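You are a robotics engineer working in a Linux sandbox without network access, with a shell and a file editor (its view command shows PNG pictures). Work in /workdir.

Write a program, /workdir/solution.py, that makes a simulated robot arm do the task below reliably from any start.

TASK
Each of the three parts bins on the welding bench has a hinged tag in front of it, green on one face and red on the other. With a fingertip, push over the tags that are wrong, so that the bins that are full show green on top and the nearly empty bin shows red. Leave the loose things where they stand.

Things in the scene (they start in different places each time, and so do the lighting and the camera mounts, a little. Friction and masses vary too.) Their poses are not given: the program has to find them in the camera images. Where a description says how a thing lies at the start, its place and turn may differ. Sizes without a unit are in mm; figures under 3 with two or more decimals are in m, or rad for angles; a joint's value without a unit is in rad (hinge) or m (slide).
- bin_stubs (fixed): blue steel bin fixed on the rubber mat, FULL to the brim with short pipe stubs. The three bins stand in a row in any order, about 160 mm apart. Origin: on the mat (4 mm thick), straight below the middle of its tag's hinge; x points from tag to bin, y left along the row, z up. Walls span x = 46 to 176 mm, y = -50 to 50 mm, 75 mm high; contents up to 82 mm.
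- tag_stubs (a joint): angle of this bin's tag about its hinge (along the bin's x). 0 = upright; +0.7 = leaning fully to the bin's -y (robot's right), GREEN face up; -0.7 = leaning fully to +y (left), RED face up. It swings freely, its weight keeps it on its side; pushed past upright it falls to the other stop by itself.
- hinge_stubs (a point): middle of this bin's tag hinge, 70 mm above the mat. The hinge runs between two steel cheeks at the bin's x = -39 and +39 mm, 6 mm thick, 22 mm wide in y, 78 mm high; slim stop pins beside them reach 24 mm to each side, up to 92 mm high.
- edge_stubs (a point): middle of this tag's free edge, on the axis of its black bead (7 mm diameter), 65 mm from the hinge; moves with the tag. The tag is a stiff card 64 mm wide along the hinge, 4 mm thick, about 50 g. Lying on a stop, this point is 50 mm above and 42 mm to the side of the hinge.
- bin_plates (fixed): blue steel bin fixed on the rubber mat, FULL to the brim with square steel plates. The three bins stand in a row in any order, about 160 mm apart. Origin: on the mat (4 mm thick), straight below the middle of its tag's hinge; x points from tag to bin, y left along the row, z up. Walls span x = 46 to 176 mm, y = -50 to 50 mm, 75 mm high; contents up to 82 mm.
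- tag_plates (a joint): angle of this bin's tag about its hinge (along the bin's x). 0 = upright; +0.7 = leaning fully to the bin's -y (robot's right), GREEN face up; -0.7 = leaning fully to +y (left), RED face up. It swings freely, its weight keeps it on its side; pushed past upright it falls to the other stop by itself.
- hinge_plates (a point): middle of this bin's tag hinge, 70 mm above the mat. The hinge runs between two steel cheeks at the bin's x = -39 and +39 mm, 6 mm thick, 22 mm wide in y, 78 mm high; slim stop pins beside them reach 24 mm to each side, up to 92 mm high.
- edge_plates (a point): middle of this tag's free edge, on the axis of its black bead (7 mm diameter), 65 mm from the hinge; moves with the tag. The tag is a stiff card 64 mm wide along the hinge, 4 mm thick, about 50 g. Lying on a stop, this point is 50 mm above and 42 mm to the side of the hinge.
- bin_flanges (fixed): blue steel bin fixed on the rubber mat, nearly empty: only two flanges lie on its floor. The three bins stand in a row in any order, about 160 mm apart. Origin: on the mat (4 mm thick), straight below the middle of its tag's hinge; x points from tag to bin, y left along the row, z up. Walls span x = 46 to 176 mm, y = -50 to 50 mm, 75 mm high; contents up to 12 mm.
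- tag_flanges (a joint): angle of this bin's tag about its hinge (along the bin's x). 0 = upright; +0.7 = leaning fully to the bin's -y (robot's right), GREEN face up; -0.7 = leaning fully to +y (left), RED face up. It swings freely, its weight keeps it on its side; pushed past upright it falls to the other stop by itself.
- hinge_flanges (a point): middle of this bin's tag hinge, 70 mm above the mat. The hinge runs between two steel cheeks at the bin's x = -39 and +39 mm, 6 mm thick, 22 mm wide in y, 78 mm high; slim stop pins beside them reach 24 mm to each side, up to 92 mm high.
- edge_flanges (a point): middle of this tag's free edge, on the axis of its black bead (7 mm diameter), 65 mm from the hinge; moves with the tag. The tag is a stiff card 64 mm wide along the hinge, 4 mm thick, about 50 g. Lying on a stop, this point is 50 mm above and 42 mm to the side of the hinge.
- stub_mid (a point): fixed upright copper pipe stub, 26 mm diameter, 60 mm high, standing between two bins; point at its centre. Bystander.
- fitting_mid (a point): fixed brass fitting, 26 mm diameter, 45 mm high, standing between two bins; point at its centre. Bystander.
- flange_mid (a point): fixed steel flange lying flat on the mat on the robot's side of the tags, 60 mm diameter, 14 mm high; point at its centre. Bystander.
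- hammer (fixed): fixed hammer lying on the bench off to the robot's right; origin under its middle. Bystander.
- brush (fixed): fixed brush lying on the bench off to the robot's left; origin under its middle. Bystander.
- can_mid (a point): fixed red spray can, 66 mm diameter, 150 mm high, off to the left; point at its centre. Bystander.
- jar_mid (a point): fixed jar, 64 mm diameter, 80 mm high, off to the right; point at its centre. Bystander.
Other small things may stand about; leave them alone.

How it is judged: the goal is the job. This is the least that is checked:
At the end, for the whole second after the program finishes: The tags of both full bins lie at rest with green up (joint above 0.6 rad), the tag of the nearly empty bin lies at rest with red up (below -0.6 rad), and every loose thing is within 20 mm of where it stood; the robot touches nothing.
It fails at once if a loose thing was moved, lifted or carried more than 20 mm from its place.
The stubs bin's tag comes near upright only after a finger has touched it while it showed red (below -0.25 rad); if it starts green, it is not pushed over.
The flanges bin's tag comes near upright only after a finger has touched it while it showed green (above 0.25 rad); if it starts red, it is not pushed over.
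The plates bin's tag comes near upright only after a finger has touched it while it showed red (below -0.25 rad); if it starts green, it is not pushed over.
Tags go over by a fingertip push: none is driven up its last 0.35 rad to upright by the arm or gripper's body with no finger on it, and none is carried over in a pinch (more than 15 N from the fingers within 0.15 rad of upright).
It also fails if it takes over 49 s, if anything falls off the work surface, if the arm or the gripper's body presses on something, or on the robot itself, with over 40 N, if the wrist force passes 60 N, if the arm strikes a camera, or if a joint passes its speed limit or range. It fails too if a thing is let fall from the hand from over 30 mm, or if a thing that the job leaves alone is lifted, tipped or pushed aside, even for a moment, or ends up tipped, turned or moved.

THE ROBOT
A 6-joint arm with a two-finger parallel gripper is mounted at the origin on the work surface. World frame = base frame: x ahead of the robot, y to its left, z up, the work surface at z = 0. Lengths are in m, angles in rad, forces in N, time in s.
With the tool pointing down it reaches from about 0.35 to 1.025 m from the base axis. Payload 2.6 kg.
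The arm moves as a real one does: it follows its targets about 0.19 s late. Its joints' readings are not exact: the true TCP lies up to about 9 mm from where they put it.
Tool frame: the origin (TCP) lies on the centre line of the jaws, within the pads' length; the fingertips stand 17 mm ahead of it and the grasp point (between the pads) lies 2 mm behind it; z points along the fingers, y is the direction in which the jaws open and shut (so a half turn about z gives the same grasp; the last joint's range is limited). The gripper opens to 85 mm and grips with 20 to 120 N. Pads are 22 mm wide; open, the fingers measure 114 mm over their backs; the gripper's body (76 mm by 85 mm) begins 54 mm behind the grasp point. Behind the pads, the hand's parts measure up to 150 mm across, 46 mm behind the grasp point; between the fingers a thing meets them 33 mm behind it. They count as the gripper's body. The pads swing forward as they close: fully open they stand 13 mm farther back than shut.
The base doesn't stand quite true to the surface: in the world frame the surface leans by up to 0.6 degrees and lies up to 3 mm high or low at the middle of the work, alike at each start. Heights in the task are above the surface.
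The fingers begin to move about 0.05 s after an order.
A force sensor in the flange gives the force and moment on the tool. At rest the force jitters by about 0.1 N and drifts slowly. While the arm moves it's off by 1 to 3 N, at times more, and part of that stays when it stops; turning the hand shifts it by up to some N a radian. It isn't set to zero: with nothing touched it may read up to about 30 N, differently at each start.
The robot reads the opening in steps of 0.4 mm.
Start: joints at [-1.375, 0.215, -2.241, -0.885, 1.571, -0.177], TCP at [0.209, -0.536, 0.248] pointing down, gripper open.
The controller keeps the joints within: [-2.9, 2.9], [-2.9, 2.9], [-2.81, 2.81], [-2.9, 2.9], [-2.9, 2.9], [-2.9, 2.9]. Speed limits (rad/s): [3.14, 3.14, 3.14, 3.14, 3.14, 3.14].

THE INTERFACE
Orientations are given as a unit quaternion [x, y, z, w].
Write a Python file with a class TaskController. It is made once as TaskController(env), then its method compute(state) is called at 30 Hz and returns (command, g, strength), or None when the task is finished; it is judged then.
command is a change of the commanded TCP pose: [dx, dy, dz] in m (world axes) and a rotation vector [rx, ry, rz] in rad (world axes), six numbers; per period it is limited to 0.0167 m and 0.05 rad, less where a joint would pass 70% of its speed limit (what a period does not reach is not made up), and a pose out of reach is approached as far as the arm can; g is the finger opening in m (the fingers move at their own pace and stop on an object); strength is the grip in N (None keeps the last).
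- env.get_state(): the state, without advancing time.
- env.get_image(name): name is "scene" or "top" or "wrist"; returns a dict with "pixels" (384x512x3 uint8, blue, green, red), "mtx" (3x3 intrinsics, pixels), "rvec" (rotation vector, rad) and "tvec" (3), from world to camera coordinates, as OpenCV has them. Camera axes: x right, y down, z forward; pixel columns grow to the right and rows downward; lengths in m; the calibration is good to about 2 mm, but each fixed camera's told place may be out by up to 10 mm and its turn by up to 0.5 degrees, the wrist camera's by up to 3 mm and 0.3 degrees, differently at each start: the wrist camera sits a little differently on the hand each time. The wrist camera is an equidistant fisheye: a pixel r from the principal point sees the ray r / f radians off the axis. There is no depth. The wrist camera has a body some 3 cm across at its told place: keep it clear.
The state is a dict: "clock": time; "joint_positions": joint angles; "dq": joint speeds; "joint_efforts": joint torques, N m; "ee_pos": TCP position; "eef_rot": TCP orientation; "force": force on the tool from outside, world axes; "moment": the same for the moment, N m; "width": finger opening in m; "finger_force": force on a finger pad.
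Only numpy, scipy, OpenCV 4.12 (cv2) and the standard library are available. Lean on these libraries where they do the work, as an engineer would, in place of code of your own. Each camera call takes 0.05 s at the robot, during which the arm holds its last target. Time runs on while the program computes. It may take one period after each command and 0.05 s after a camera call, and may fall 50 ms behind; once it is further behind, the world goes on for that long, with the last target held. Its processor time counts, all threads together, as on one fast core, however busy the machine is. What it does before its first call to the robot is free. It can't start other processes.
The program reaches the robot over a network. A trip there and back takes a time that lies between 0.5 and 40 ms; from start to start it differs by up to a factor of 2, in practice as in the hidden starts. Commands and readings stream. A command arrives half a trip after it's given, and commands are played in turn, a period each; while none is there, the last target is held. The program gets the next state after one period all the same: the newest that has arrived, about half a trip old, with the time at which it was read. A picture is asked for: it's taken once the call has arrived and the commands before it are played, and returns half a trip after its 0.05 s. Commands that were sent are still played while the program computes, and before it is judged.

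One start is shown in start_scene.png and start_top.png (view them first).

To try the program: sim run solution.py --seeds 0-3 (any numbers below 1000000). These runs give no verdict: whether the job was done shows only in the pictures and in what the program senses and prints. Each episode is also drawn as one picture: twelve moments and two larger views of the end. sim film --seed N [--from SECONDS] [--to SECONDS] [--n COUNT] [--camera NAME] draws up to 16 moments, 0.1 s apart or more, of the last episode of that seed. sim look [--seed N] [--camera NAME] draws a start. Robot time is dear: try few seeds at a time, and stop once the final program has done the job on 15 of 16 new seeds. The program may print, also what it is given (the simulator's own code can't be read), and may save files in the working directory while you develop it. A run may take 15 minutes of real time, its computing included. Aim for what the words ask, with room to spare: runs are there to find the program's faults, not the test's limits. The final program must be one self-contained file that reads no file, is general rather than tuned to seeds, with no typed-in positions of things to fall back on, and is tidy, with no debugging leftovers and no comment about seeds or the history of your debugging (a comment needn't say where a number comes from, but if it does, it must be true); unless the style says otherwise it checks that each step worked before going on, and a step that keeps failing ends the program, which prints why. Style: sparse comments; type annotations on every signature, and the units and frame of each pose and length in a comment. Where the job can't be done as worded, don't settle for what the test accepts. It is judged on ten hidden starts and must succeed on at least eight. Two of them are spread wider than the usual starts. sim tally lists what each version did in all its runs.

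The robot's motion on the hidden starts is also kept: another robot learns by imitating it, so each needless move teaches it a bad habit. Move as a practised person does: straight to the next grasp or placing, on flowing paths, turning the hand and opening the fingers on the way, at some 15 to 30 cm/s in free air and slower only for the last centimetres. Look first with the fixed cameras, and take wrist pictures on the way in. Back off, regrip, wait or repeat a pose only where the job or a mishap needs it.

View /workdir/start_scene.png

View /workdir/start_top.png

```bash
cd /workdir; ls -la; sim --help; sim run --help; sim look --help; sim film --help; nproc
```

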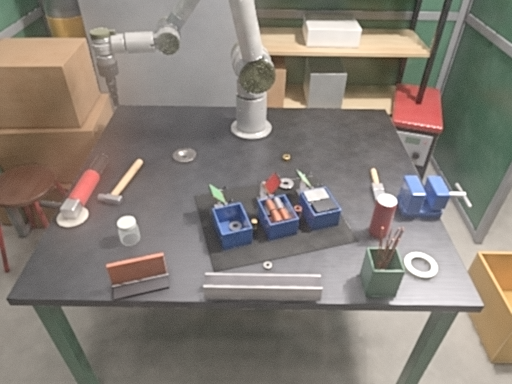

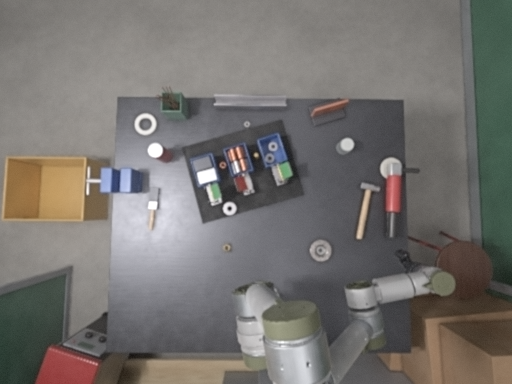

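```text
total 520
drwxr-xr-x  3 agent agent   4096 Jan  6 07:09 .
drwxr-xr-x 23 root  root    4096 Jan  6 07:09 ..
drwxr-xr-x  2 agent agent   4096 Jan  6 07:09 pics
-rw-r--r--  1 agent agent 280233 Jan  1  1970 start_scene.png
-rw-r--r--  1 agent agent 236410 Jan  1  1970 start_top.png
usage: sim [-h] {run,look,film,tally} ...

positional arguments:
  {run,look,film,tally}

options:
  -h, --help            show this help message and exit
usage: sim run [-h] [--seeds SEEDS] [--film] program

positional arguments:
  program

options:
  -h, --help     show this help message and exit
  --seeds SEEDS
  --film
usage: sim look [-h] [--seed SEED] [--camera CAMERA]

options:
  -h, --help       show this help message and exit
  --seed SEED
  --camera CAMERA
usage: sim film [-h] [--seed SEED] [--from START] [--to STOP] [--n N]
                [--camera CAMERA]

options:
  -h, --help       show this help message and exit
  --seed SEED
  --from START
  --to STOP
  --n N
  --camera CAMERA
4
```

```bash
cd /workdir; mkdir -p d; cat > grab.py <<'E'
import numpy as np, pickle, time, os, glob
class TaskController:
    def __init__(s, env):
        s.env=env
    def compute(s, st):
        d={n:s.env.get_image(n) for n in ("scene","top","wrist")}
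        d['st']=st
        k=len(glob.glob('/workdir/d/g*.pkl'))
        pickle.dump(d,open(f'/workdir/d/g{k}.pkl','wb'))
        if k==0:
            print(st)
            for n in ("scene","top","wrist"): print(n,{a:b for a,b in d[n].items() if a!='pixels'})
        return None
E
sim run grab.py --seeds 0-7; ls d pics; python3 -c "import cv2,scipy;print(cv2.__version__,scipy.__version__)"
```

```text
seed 0: ran (1.48 s)
  peaks (forces smoothed over 0.04 s; joint_speed as a share of its limit): {'wrist_N': 0.06, 'joint_speed': 0.0}
seed 1: ran (1.47 s)
  peaks (forces smoothed over 0.04 s; joint_speed as a share of its limit): {'wrist_N': 0.06, 'joint_speed': 0.0}
seed 2: ran (1.47 s)
  peaks (forces smoothed over 0.04 s; joint_speed as a share of its limit): {'wrist_N': 0.06, 'joint_speed': 0.0}
  printed:
    {'clock': 0.0, 'joint_positions': array([-1.37540832,  0.21506356, -2.24103704, -0.88051242,  1.57079441,
           -0.17746716]), 'dq': array([ 0.00083281, -0.00086668,  0.00078612,  0.00091676,  0.00103968,
           -0.00030057]), 'joint_efforts': array([-3.75208846e-01, -5.72004078e+01,  3.14801937e+01, -6.59447920e+00,
           -3.60876207e-03, -3.91410437e-03]), 'ee_pos': array([ 0.20927758, -0.53441908,  0.24714461]), 'eef_rot': array([ 0.82591406, -0.56379094, -0.00170996, -0.00167824]), 'force': array([ -0.29470758,  -2.67786761, -10.73054274]), 'moment': array([ 0.06428518, -0.1604376 ,  0.03907679]), 'finger_force': 0.0, 'width': 0.085536}
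    scene {'mtx': array([[401.8188814 ,   0.        , 255.09503926],
           [  0.        , 401.8188814 , 187.13747399],
           [  0.        ,   0.        ,   1.        ]]), 'rvec': array([ 1.68190971,  1.70604479, -0.78493839]), 'tvec': array([-0.02584294, -0.25438394,  1.89635782])}
    top {'mtx': array([[294.59262703,   0.        , 261.63873505],
           [  0.        , 294.59262703, 188.23936169],
           [  0.        ,   0.        ,   1.        ]]), 'rvec': array([ 2.15769513, -2.15650491,  0.07936794]), 'tvec': array([0.03628479, 0.53123075, 1.3297837 ])}
    wrist {'mtx': array([[297.31863964,   0.        , 256.32630383],
           [  0.        , 297.31863964, 194.73179065],
           [  0.        ,   0.        ,   1.        ]]), 'rvec': array([-0.5672843 ,  3.00987079,  0.41995641]), 'tvec': array([-0.01554501,  0.51632371,  0.53403768])}
seed 3: ran (1.48 s)
  peaks (forces smoothed over 0.04 s; joint_speed as a share of its limit): {'wrist_N': 0.06, 'joint_speed': 0.0}
seed 4: ran (1.47 s)
  peaks (forces smoothed over 0.04 s; joint_speed as a share of its limit): {'wrist_N': 0.06, 'joint_speed': 0.0}
seed 5: ran (1.47 s)
  peaks (forces smoothed over 0.04 s; joint_speed as a share of its limit): {'wrist_N': 0.06, 'joint_speed': 0.0}
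seed 6: ran (1.47 s)
  peaks (forces smoothed over 0.04 s; joint_speed as a share of its limit): {'wrist_N': 0.06, 'joint_speed': 0.0}
seed 7: ran (1.48 s)
  peaks (forces smoothed over 0.04 s; joint_speed as a share of its limit): {'wrist_N': 0.06, 'joint_speed': 0.0}
8 run
d:
g0.pkl
g1.pkl
g2.pkl
g3.pkl
g4.pkl
g5.pkl
g6.pkl
g7.pkl

pics:
4.12.0 1.16.1
```

```bash
cd /workdir; cat > v.py <<'E'
import pickle,cv2,numpy as np
from scipy.spatial.transform import Rotation as R
for n,box in (("scene",(170,140,380,290)),("top",(150,90,360,240))):
    ims=[]
    for k in range(8):
        d=pickle.load(open(f'd/g{k}.pkl','rb'))[n]
        Rm=cv2.Rodrigues(d['rvec'])[0]; print(n,-Rm.T@d['tvec'],d['mtx'][0,0])
        ims.append(cv2.resize(d['pixels'][box[1]:box[3],box[0]:box[2]],None,fx=3.5,fy=3.5,interpolation=cv2.INTER_CUBIC))
    cv2.imwrite(f'{n}.png',np.vstack([np.hstack(ims[i:i+2]) for i in range(0,8,2)]))
for k in range(8):
    g=pickle.load(open(f'd/g{k}.pkl','rb')); d=g['wrist'];st=g['st']
    Rm=cv2.Rodrigues(d['rvec'])[0];Rt=R.from_quat(st['eef_rot']).as_matrix()
    print(Rt.T@(-Rm.T@d['tvec']-st['ee_pos']),(Rt.T@Rm.T).round(3).tolist())
print(Rt)
cv2.imwrite('w.png',d['pixels'])
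E
python3 v.py
```

View /workdir/scene.png

View /workdir/top.png

View /workdir/w.png

```text
scene [1.62270503 0.01910513 1.01391094] 401.81888139956817
scene [1.63731533 0.01157035 1.02004617] 401.81888139956817
scene [1.64100851 0.01980002 1.01497595] 401.81888139956817
scene [ 1.65141608 -0.0103406   1.02354736] 401.81888139956817
scene [1.66552451 0.01336783 1.01849704] 401.81888139956817
scene [1.65439028 0.02099539 1.0279062 ] 401.81888139956817
scene [1.66409231 0.00923353 1.01282516] 401.81888139956817
scene [ 1.62564946e+00 -6.31053954e-04  9.96079250e-01] 401.81888139956817
top [3.95255068e-01 1.60873816e-04 1.37681546e+00] 294.59262702600626
top [0.39395945 0.03072331 1.37104475] 294.59262702600626
top [ 0.42352748 -0.00305399  1.40903434] 294.59262702600626
top [0.39943603 0.00857141 1.39239718] 294.59262702600626
top [0.39971481 0.00851982 1.40200725] 294.59262702600626
top [0.38991492 0.01436921 1.37152624] 294.59262702600626
top [4.11354283e-01 1.00234399e-03 1.39321995e+00] 294.59262702600626
top [0.37776688 0.00782858 1.38050712] 294.59262702600626
[ 0.06817361  0.01634377 -0.12561889] [[-0.0, -0.963, -0.269], [1.0, -0.0, -0.0], [0.0, -0.269, 0.963]]
[ 0.06817205  0.01633235 -0.12562353] [[-0.0, -0.963, -0.269], [1.0, -0.0, -0.0], [0.0, -0.269, 0.963]]
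[ 0.06817904  0.01633848 -0.12563548] [[-0.0, -0.963, -0.269], [1.0, -0.0, -0.0], [0.0, -0.269, 0.963]]
[ 0.06816312  0.01630923 -0.12560493] [[-0.0, -0.963, -0.269], [1.0, -0.0, -0.0], [0.0, -0.269, 0.963]]
[ 0.06817511  0.01633783 -0.12559944] [[-0.0, -0.963, -0.269], [1.0, -0.0, -0.0], [0.0, -0.269, 0.963]]
[ 0.0681761   0.01630564 -0.1256086 ] [[-0.0, -0.963, -0.269], [1.0, -0.0, -0.0], [0.0, -0.269, 0.963]]
[ 0.06817094  0.01633325 -0.12563309] [[-0.0, -0.963, -0.269], [1.0, -0.0, -0.0], [0.0, -0.269, 0.963]]
[ 0.06816903  0.01631898 -0.12561748] [[-0.0, -0.963, -0.269], [1.0, -0.0, -0.0], [0.0, -0.269, 0.963]]
[[ 3.64279884e-01 -9.31289089e-01 -8.93732143e-04]
 [-9.31277751e-01 -3.64279938e-01  4.67722558e-03]
 [-4.68141784e-03 -8.71506332e-04 -9.99988662e-01]]
```

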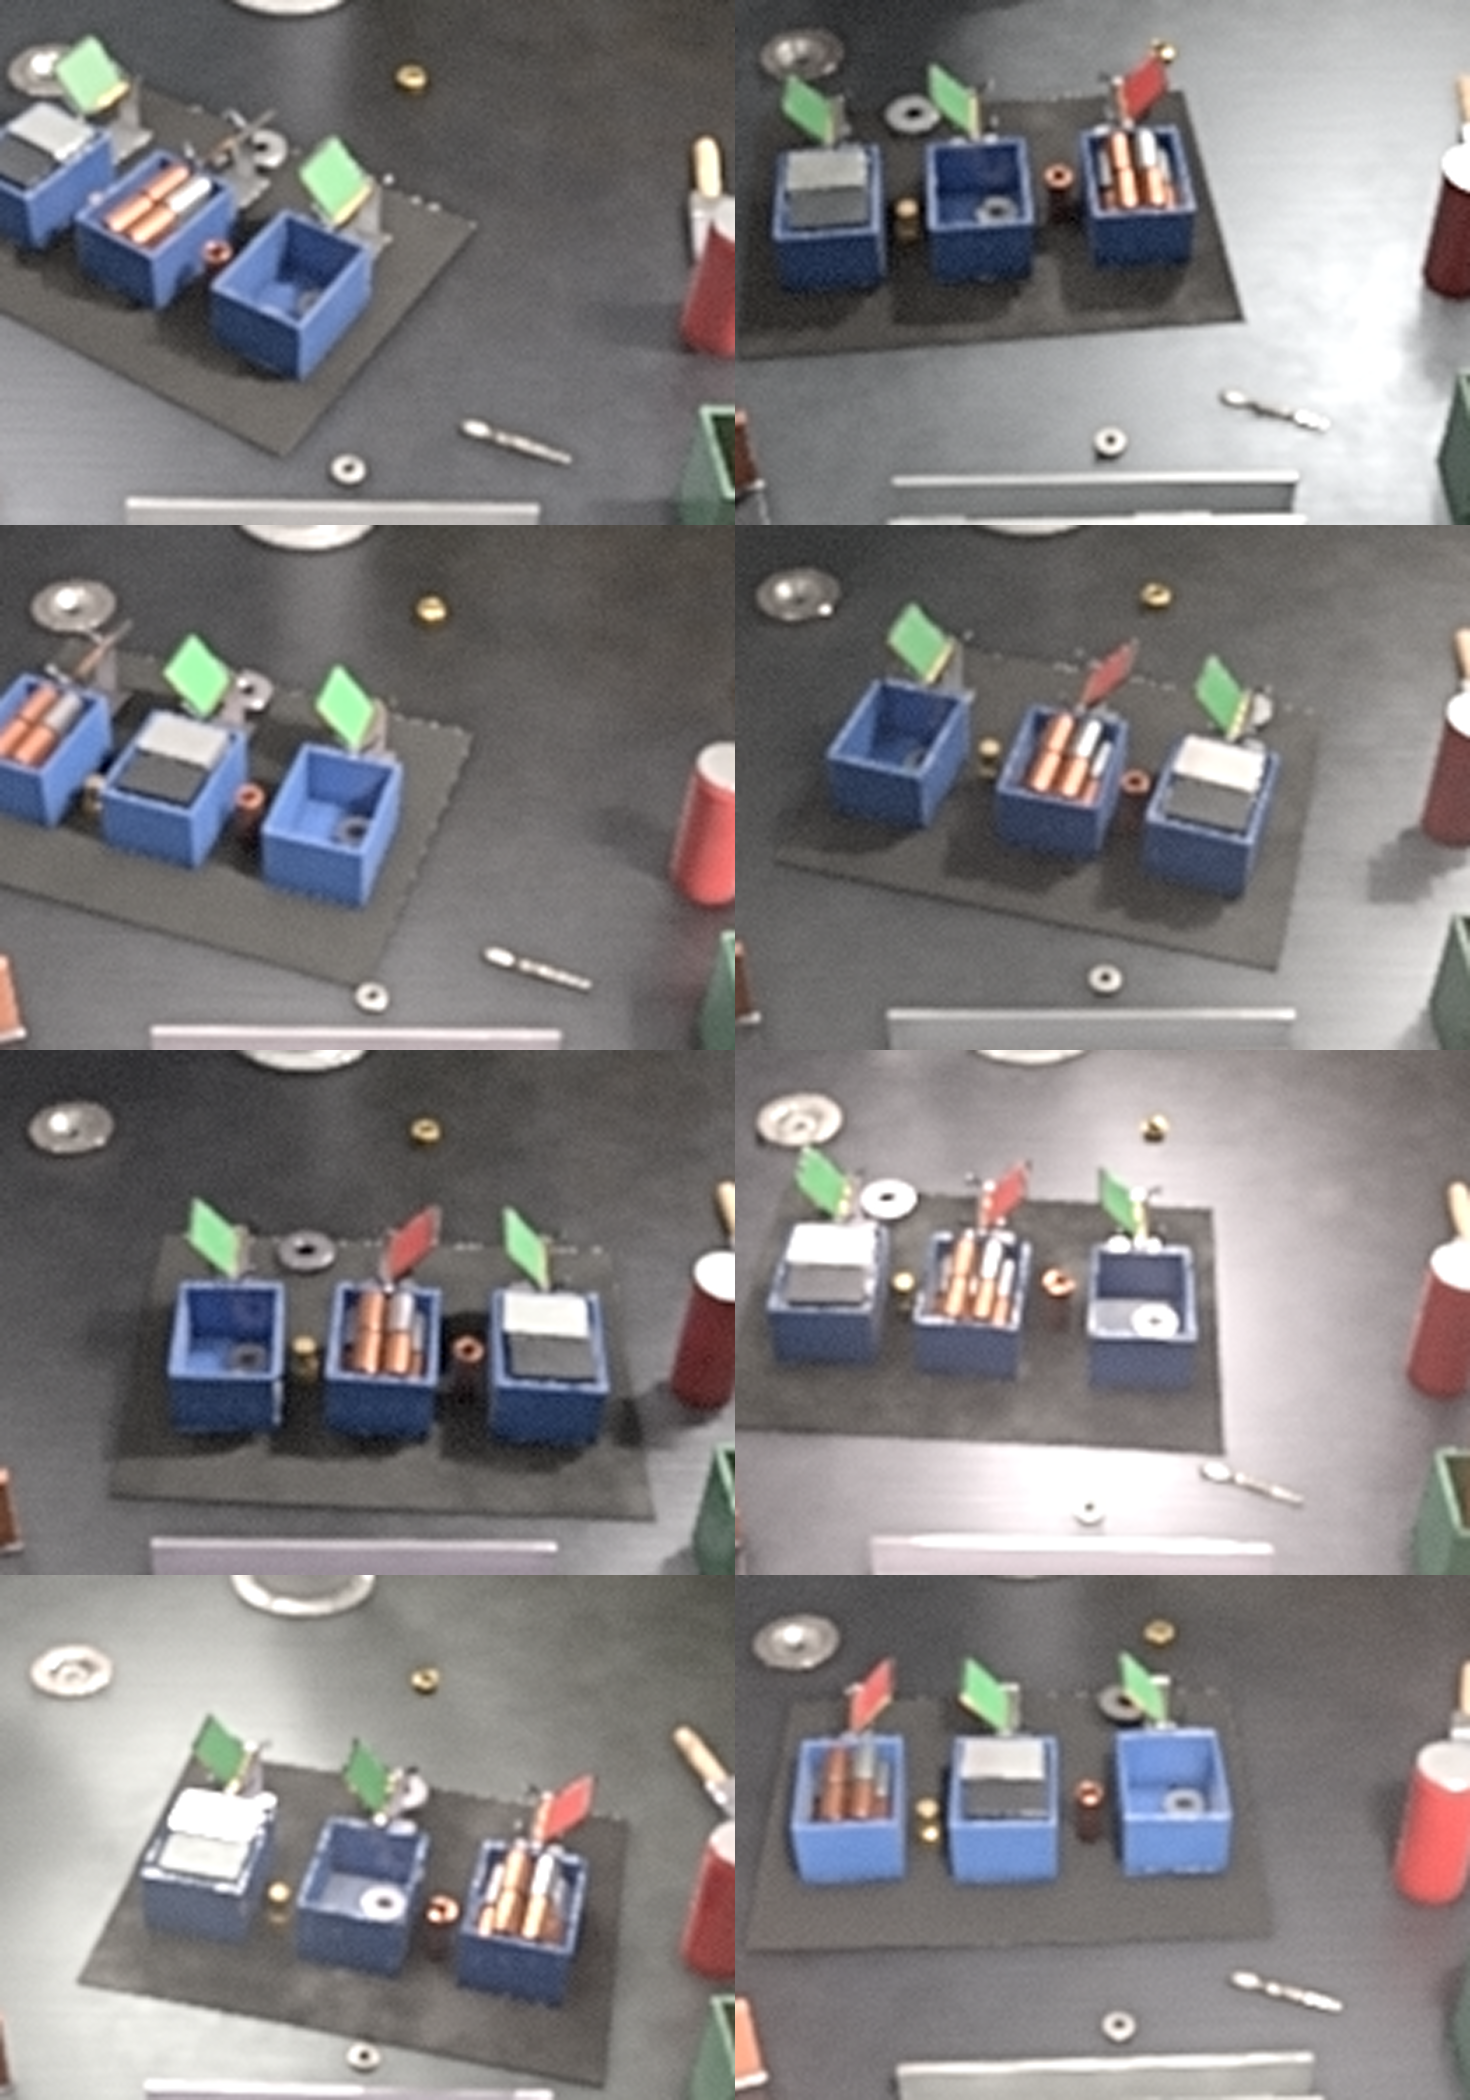

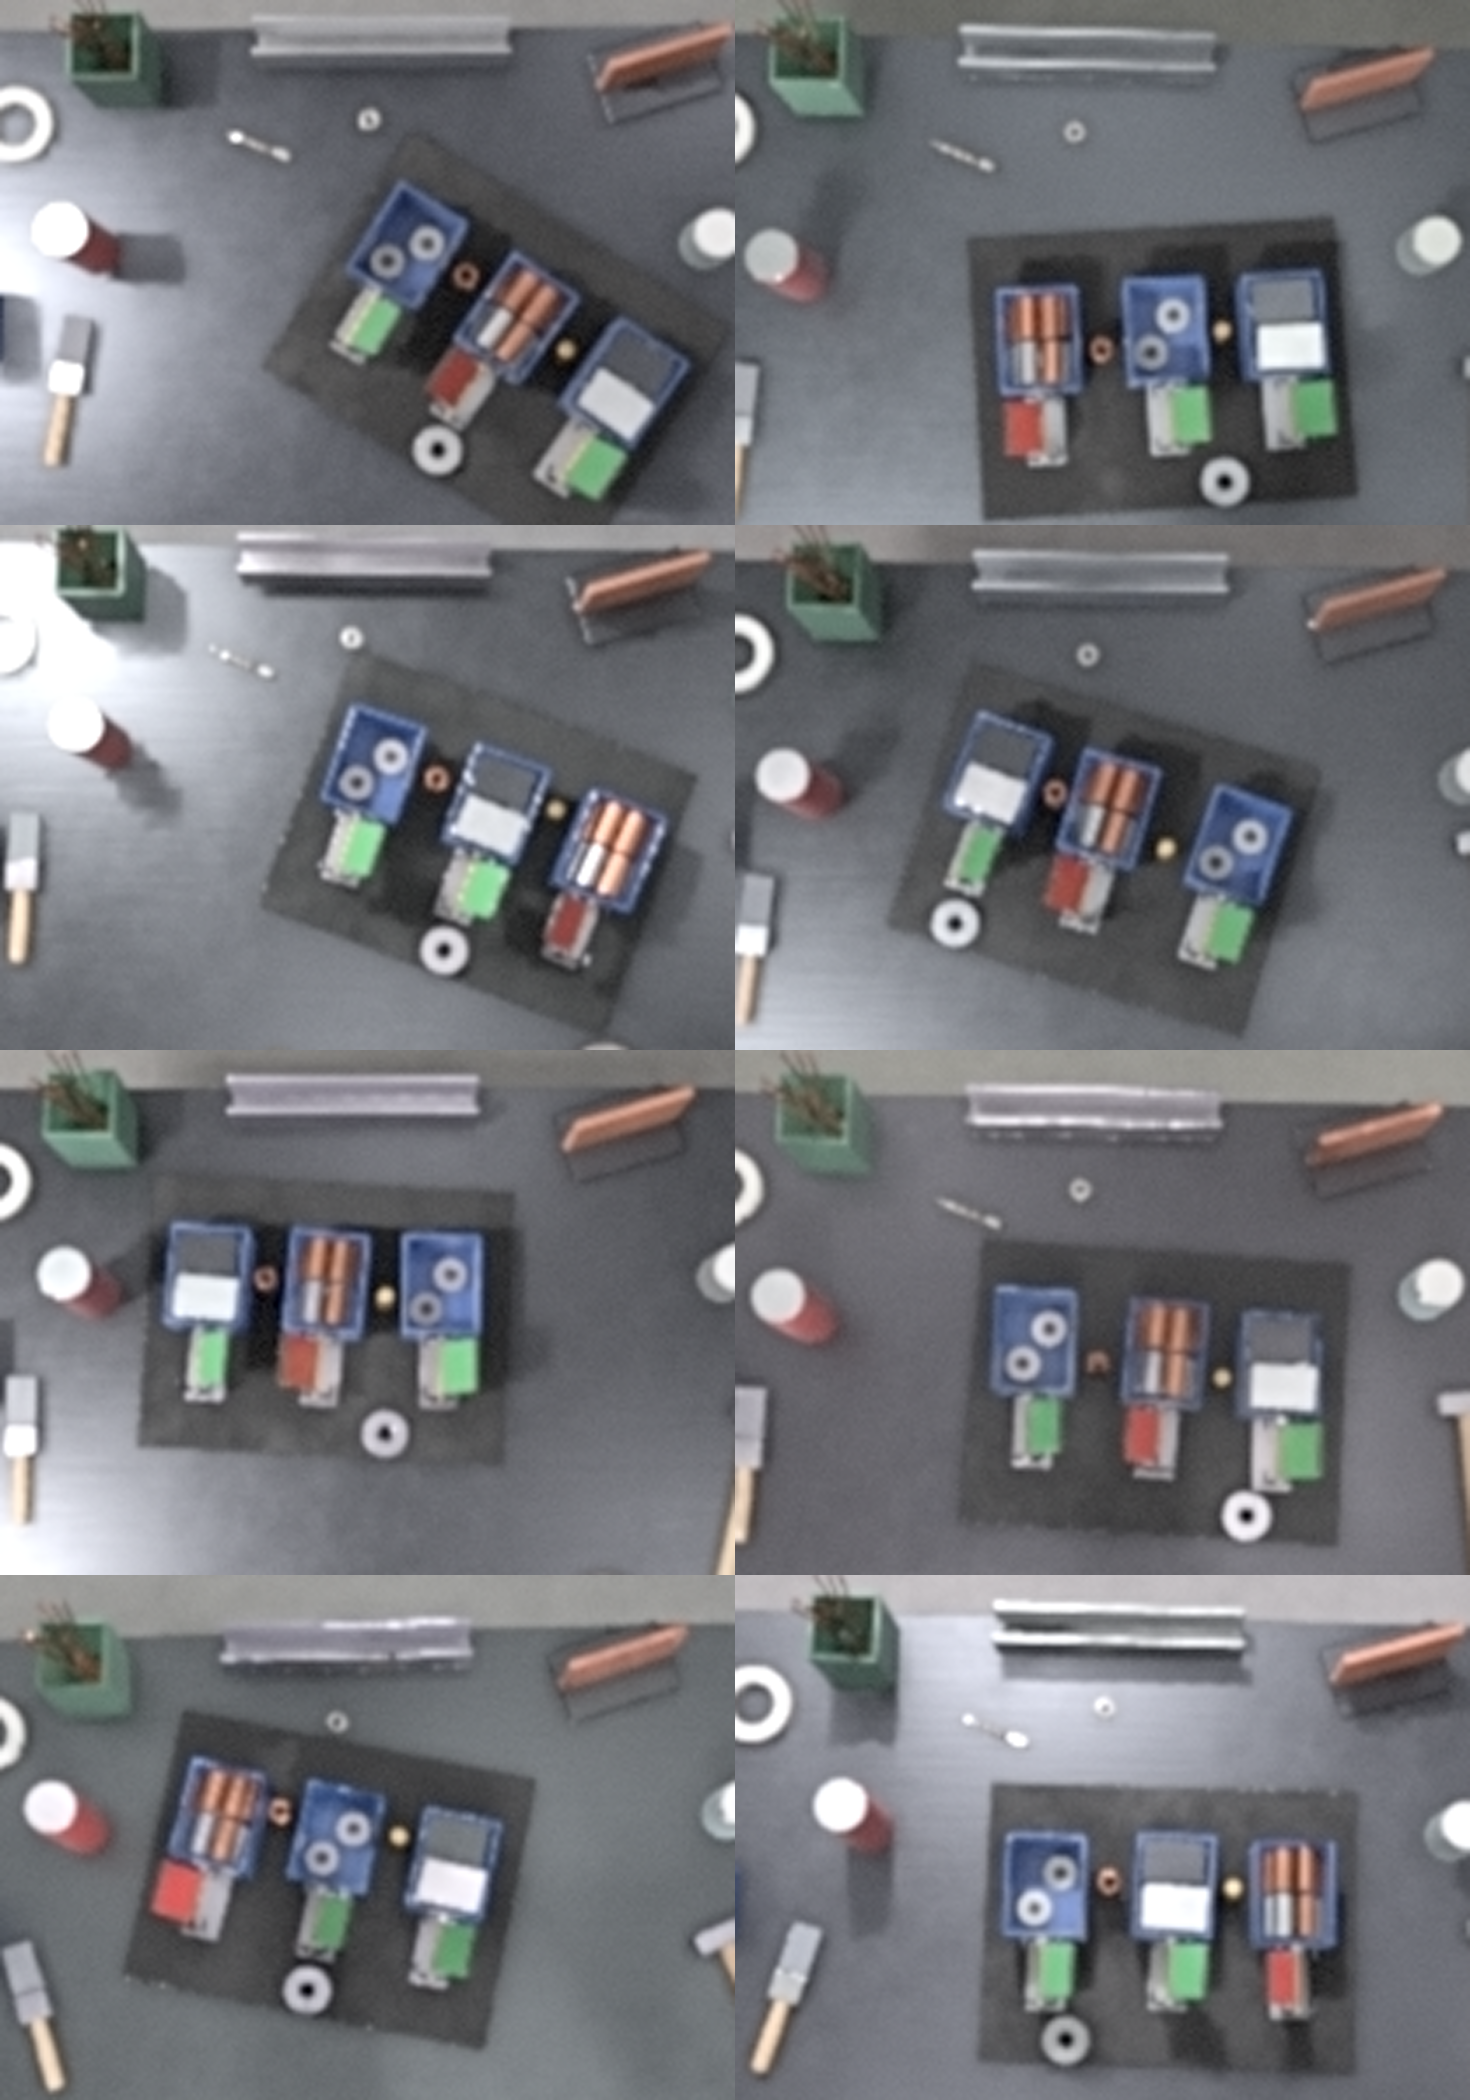

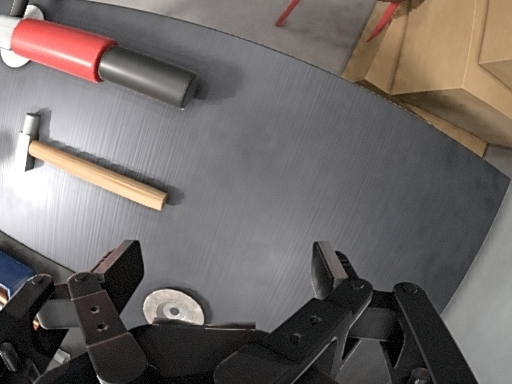

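```bash
cd /workdir; cat > vis.py <<'E'
from __future__ import annotations
import itertools
from dataclasses import dataclass
import cv2
import numpy as np
from scipy.spatial.transform import Rotation

GREEN, RED = 1, -1
HINGE_Z = 0.074
LEAN = 0.7
FACE_MID = 0.0325
RIM_RISE = 0.009-0.004

class View:
    def __init__(self, image, fisheye):
        self.pixels=image["pixels"]; self.mtx=np.asarray(image["mtx"],float)
        self.rot=cv2.Rodrigues(np.asarray(image["rvec"],float))[0]
        self.eye=-self.rot.T@np.ravel(image["tvec"]); self.fisheye=fisheye
    def project(self,p):
        c=(p-self.eye)@self.rot.T
        if self.fisheye:
            r=np.maximum(np.linalg.norm(c[...,:2],axis=-1,keepdims=True),1e-9)
            xy=c[...,:2]*np.arctan2(r,c[...,2:])/r
        else: xy=c[...,:2]/c[...,2:]
        return xy*np.diag(self.mtx)[:2]+self.mtx[:2,2]
    def on_plane(self,px,z):
        xy=(px-self.mtx[:2,2])/np.diag(self.mtx)[:2]
        ray=np.append(xy,1)@self.rot
        return self.eye+ray*(z-self.eye[2])/ray[2]
    def sample(self,img,p):
        uv=self.project(p).astype(np.float32)
        return cv2.remap(img,uv.reshape(-1,uv.shape[-2],2),None,cv2.INTER_LINEAR).reshape(uv.shape[:-1])

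def colours(pixels):
    b,g,r=cv2.split(cv2.GaussianBlur(pixels,(3,3),0.6).astype(np.float32))
    s=np.maximum(np.maximum(b,g),r)+20
    return {GREEN:(g-np.maximum(r,b))/s, RED:(r-np.maximum(g,b)-np.maximum(g-b,0))/s, 0:(b-np.maximum(r,g))/s}
E
cat > v2.py <<'E'
import pickle,cv2,numpy as np
from vis import *
ims=[]
for k in range(8):
    d=pickle.load(open(f'd/g{k}.pkl','rb'))['top']
    c=colours(d['pixels'])
    im=np.clip(np.dstack([c[0],c[1],c[-1]])*600,0,255).astype(np.uint8)
    ims.append(cv2.resize(im[70:270,100:420],None,fx=2.3,fy=2.3,interpolation=cv2.INTER_NEAREST))
cv2.imwrite('o.png',np.vstack([np.hstack(ims[i:i+2]) for i in range(0,8,2)]))
E
python3 v2.py; sim look --seed 100 --camera top; sim tally; ls pics
```

View /workdir/o.png

```text
picture: /workdir/pics/look_1.png
version 1, grab.py: 8 runs, on seeds 0-7; peak wrist force 0 N, highest fall 0 mm, largest shift of a thing to be left alone 0 mm
The program as it stands hasn't run.
look_1.png
```

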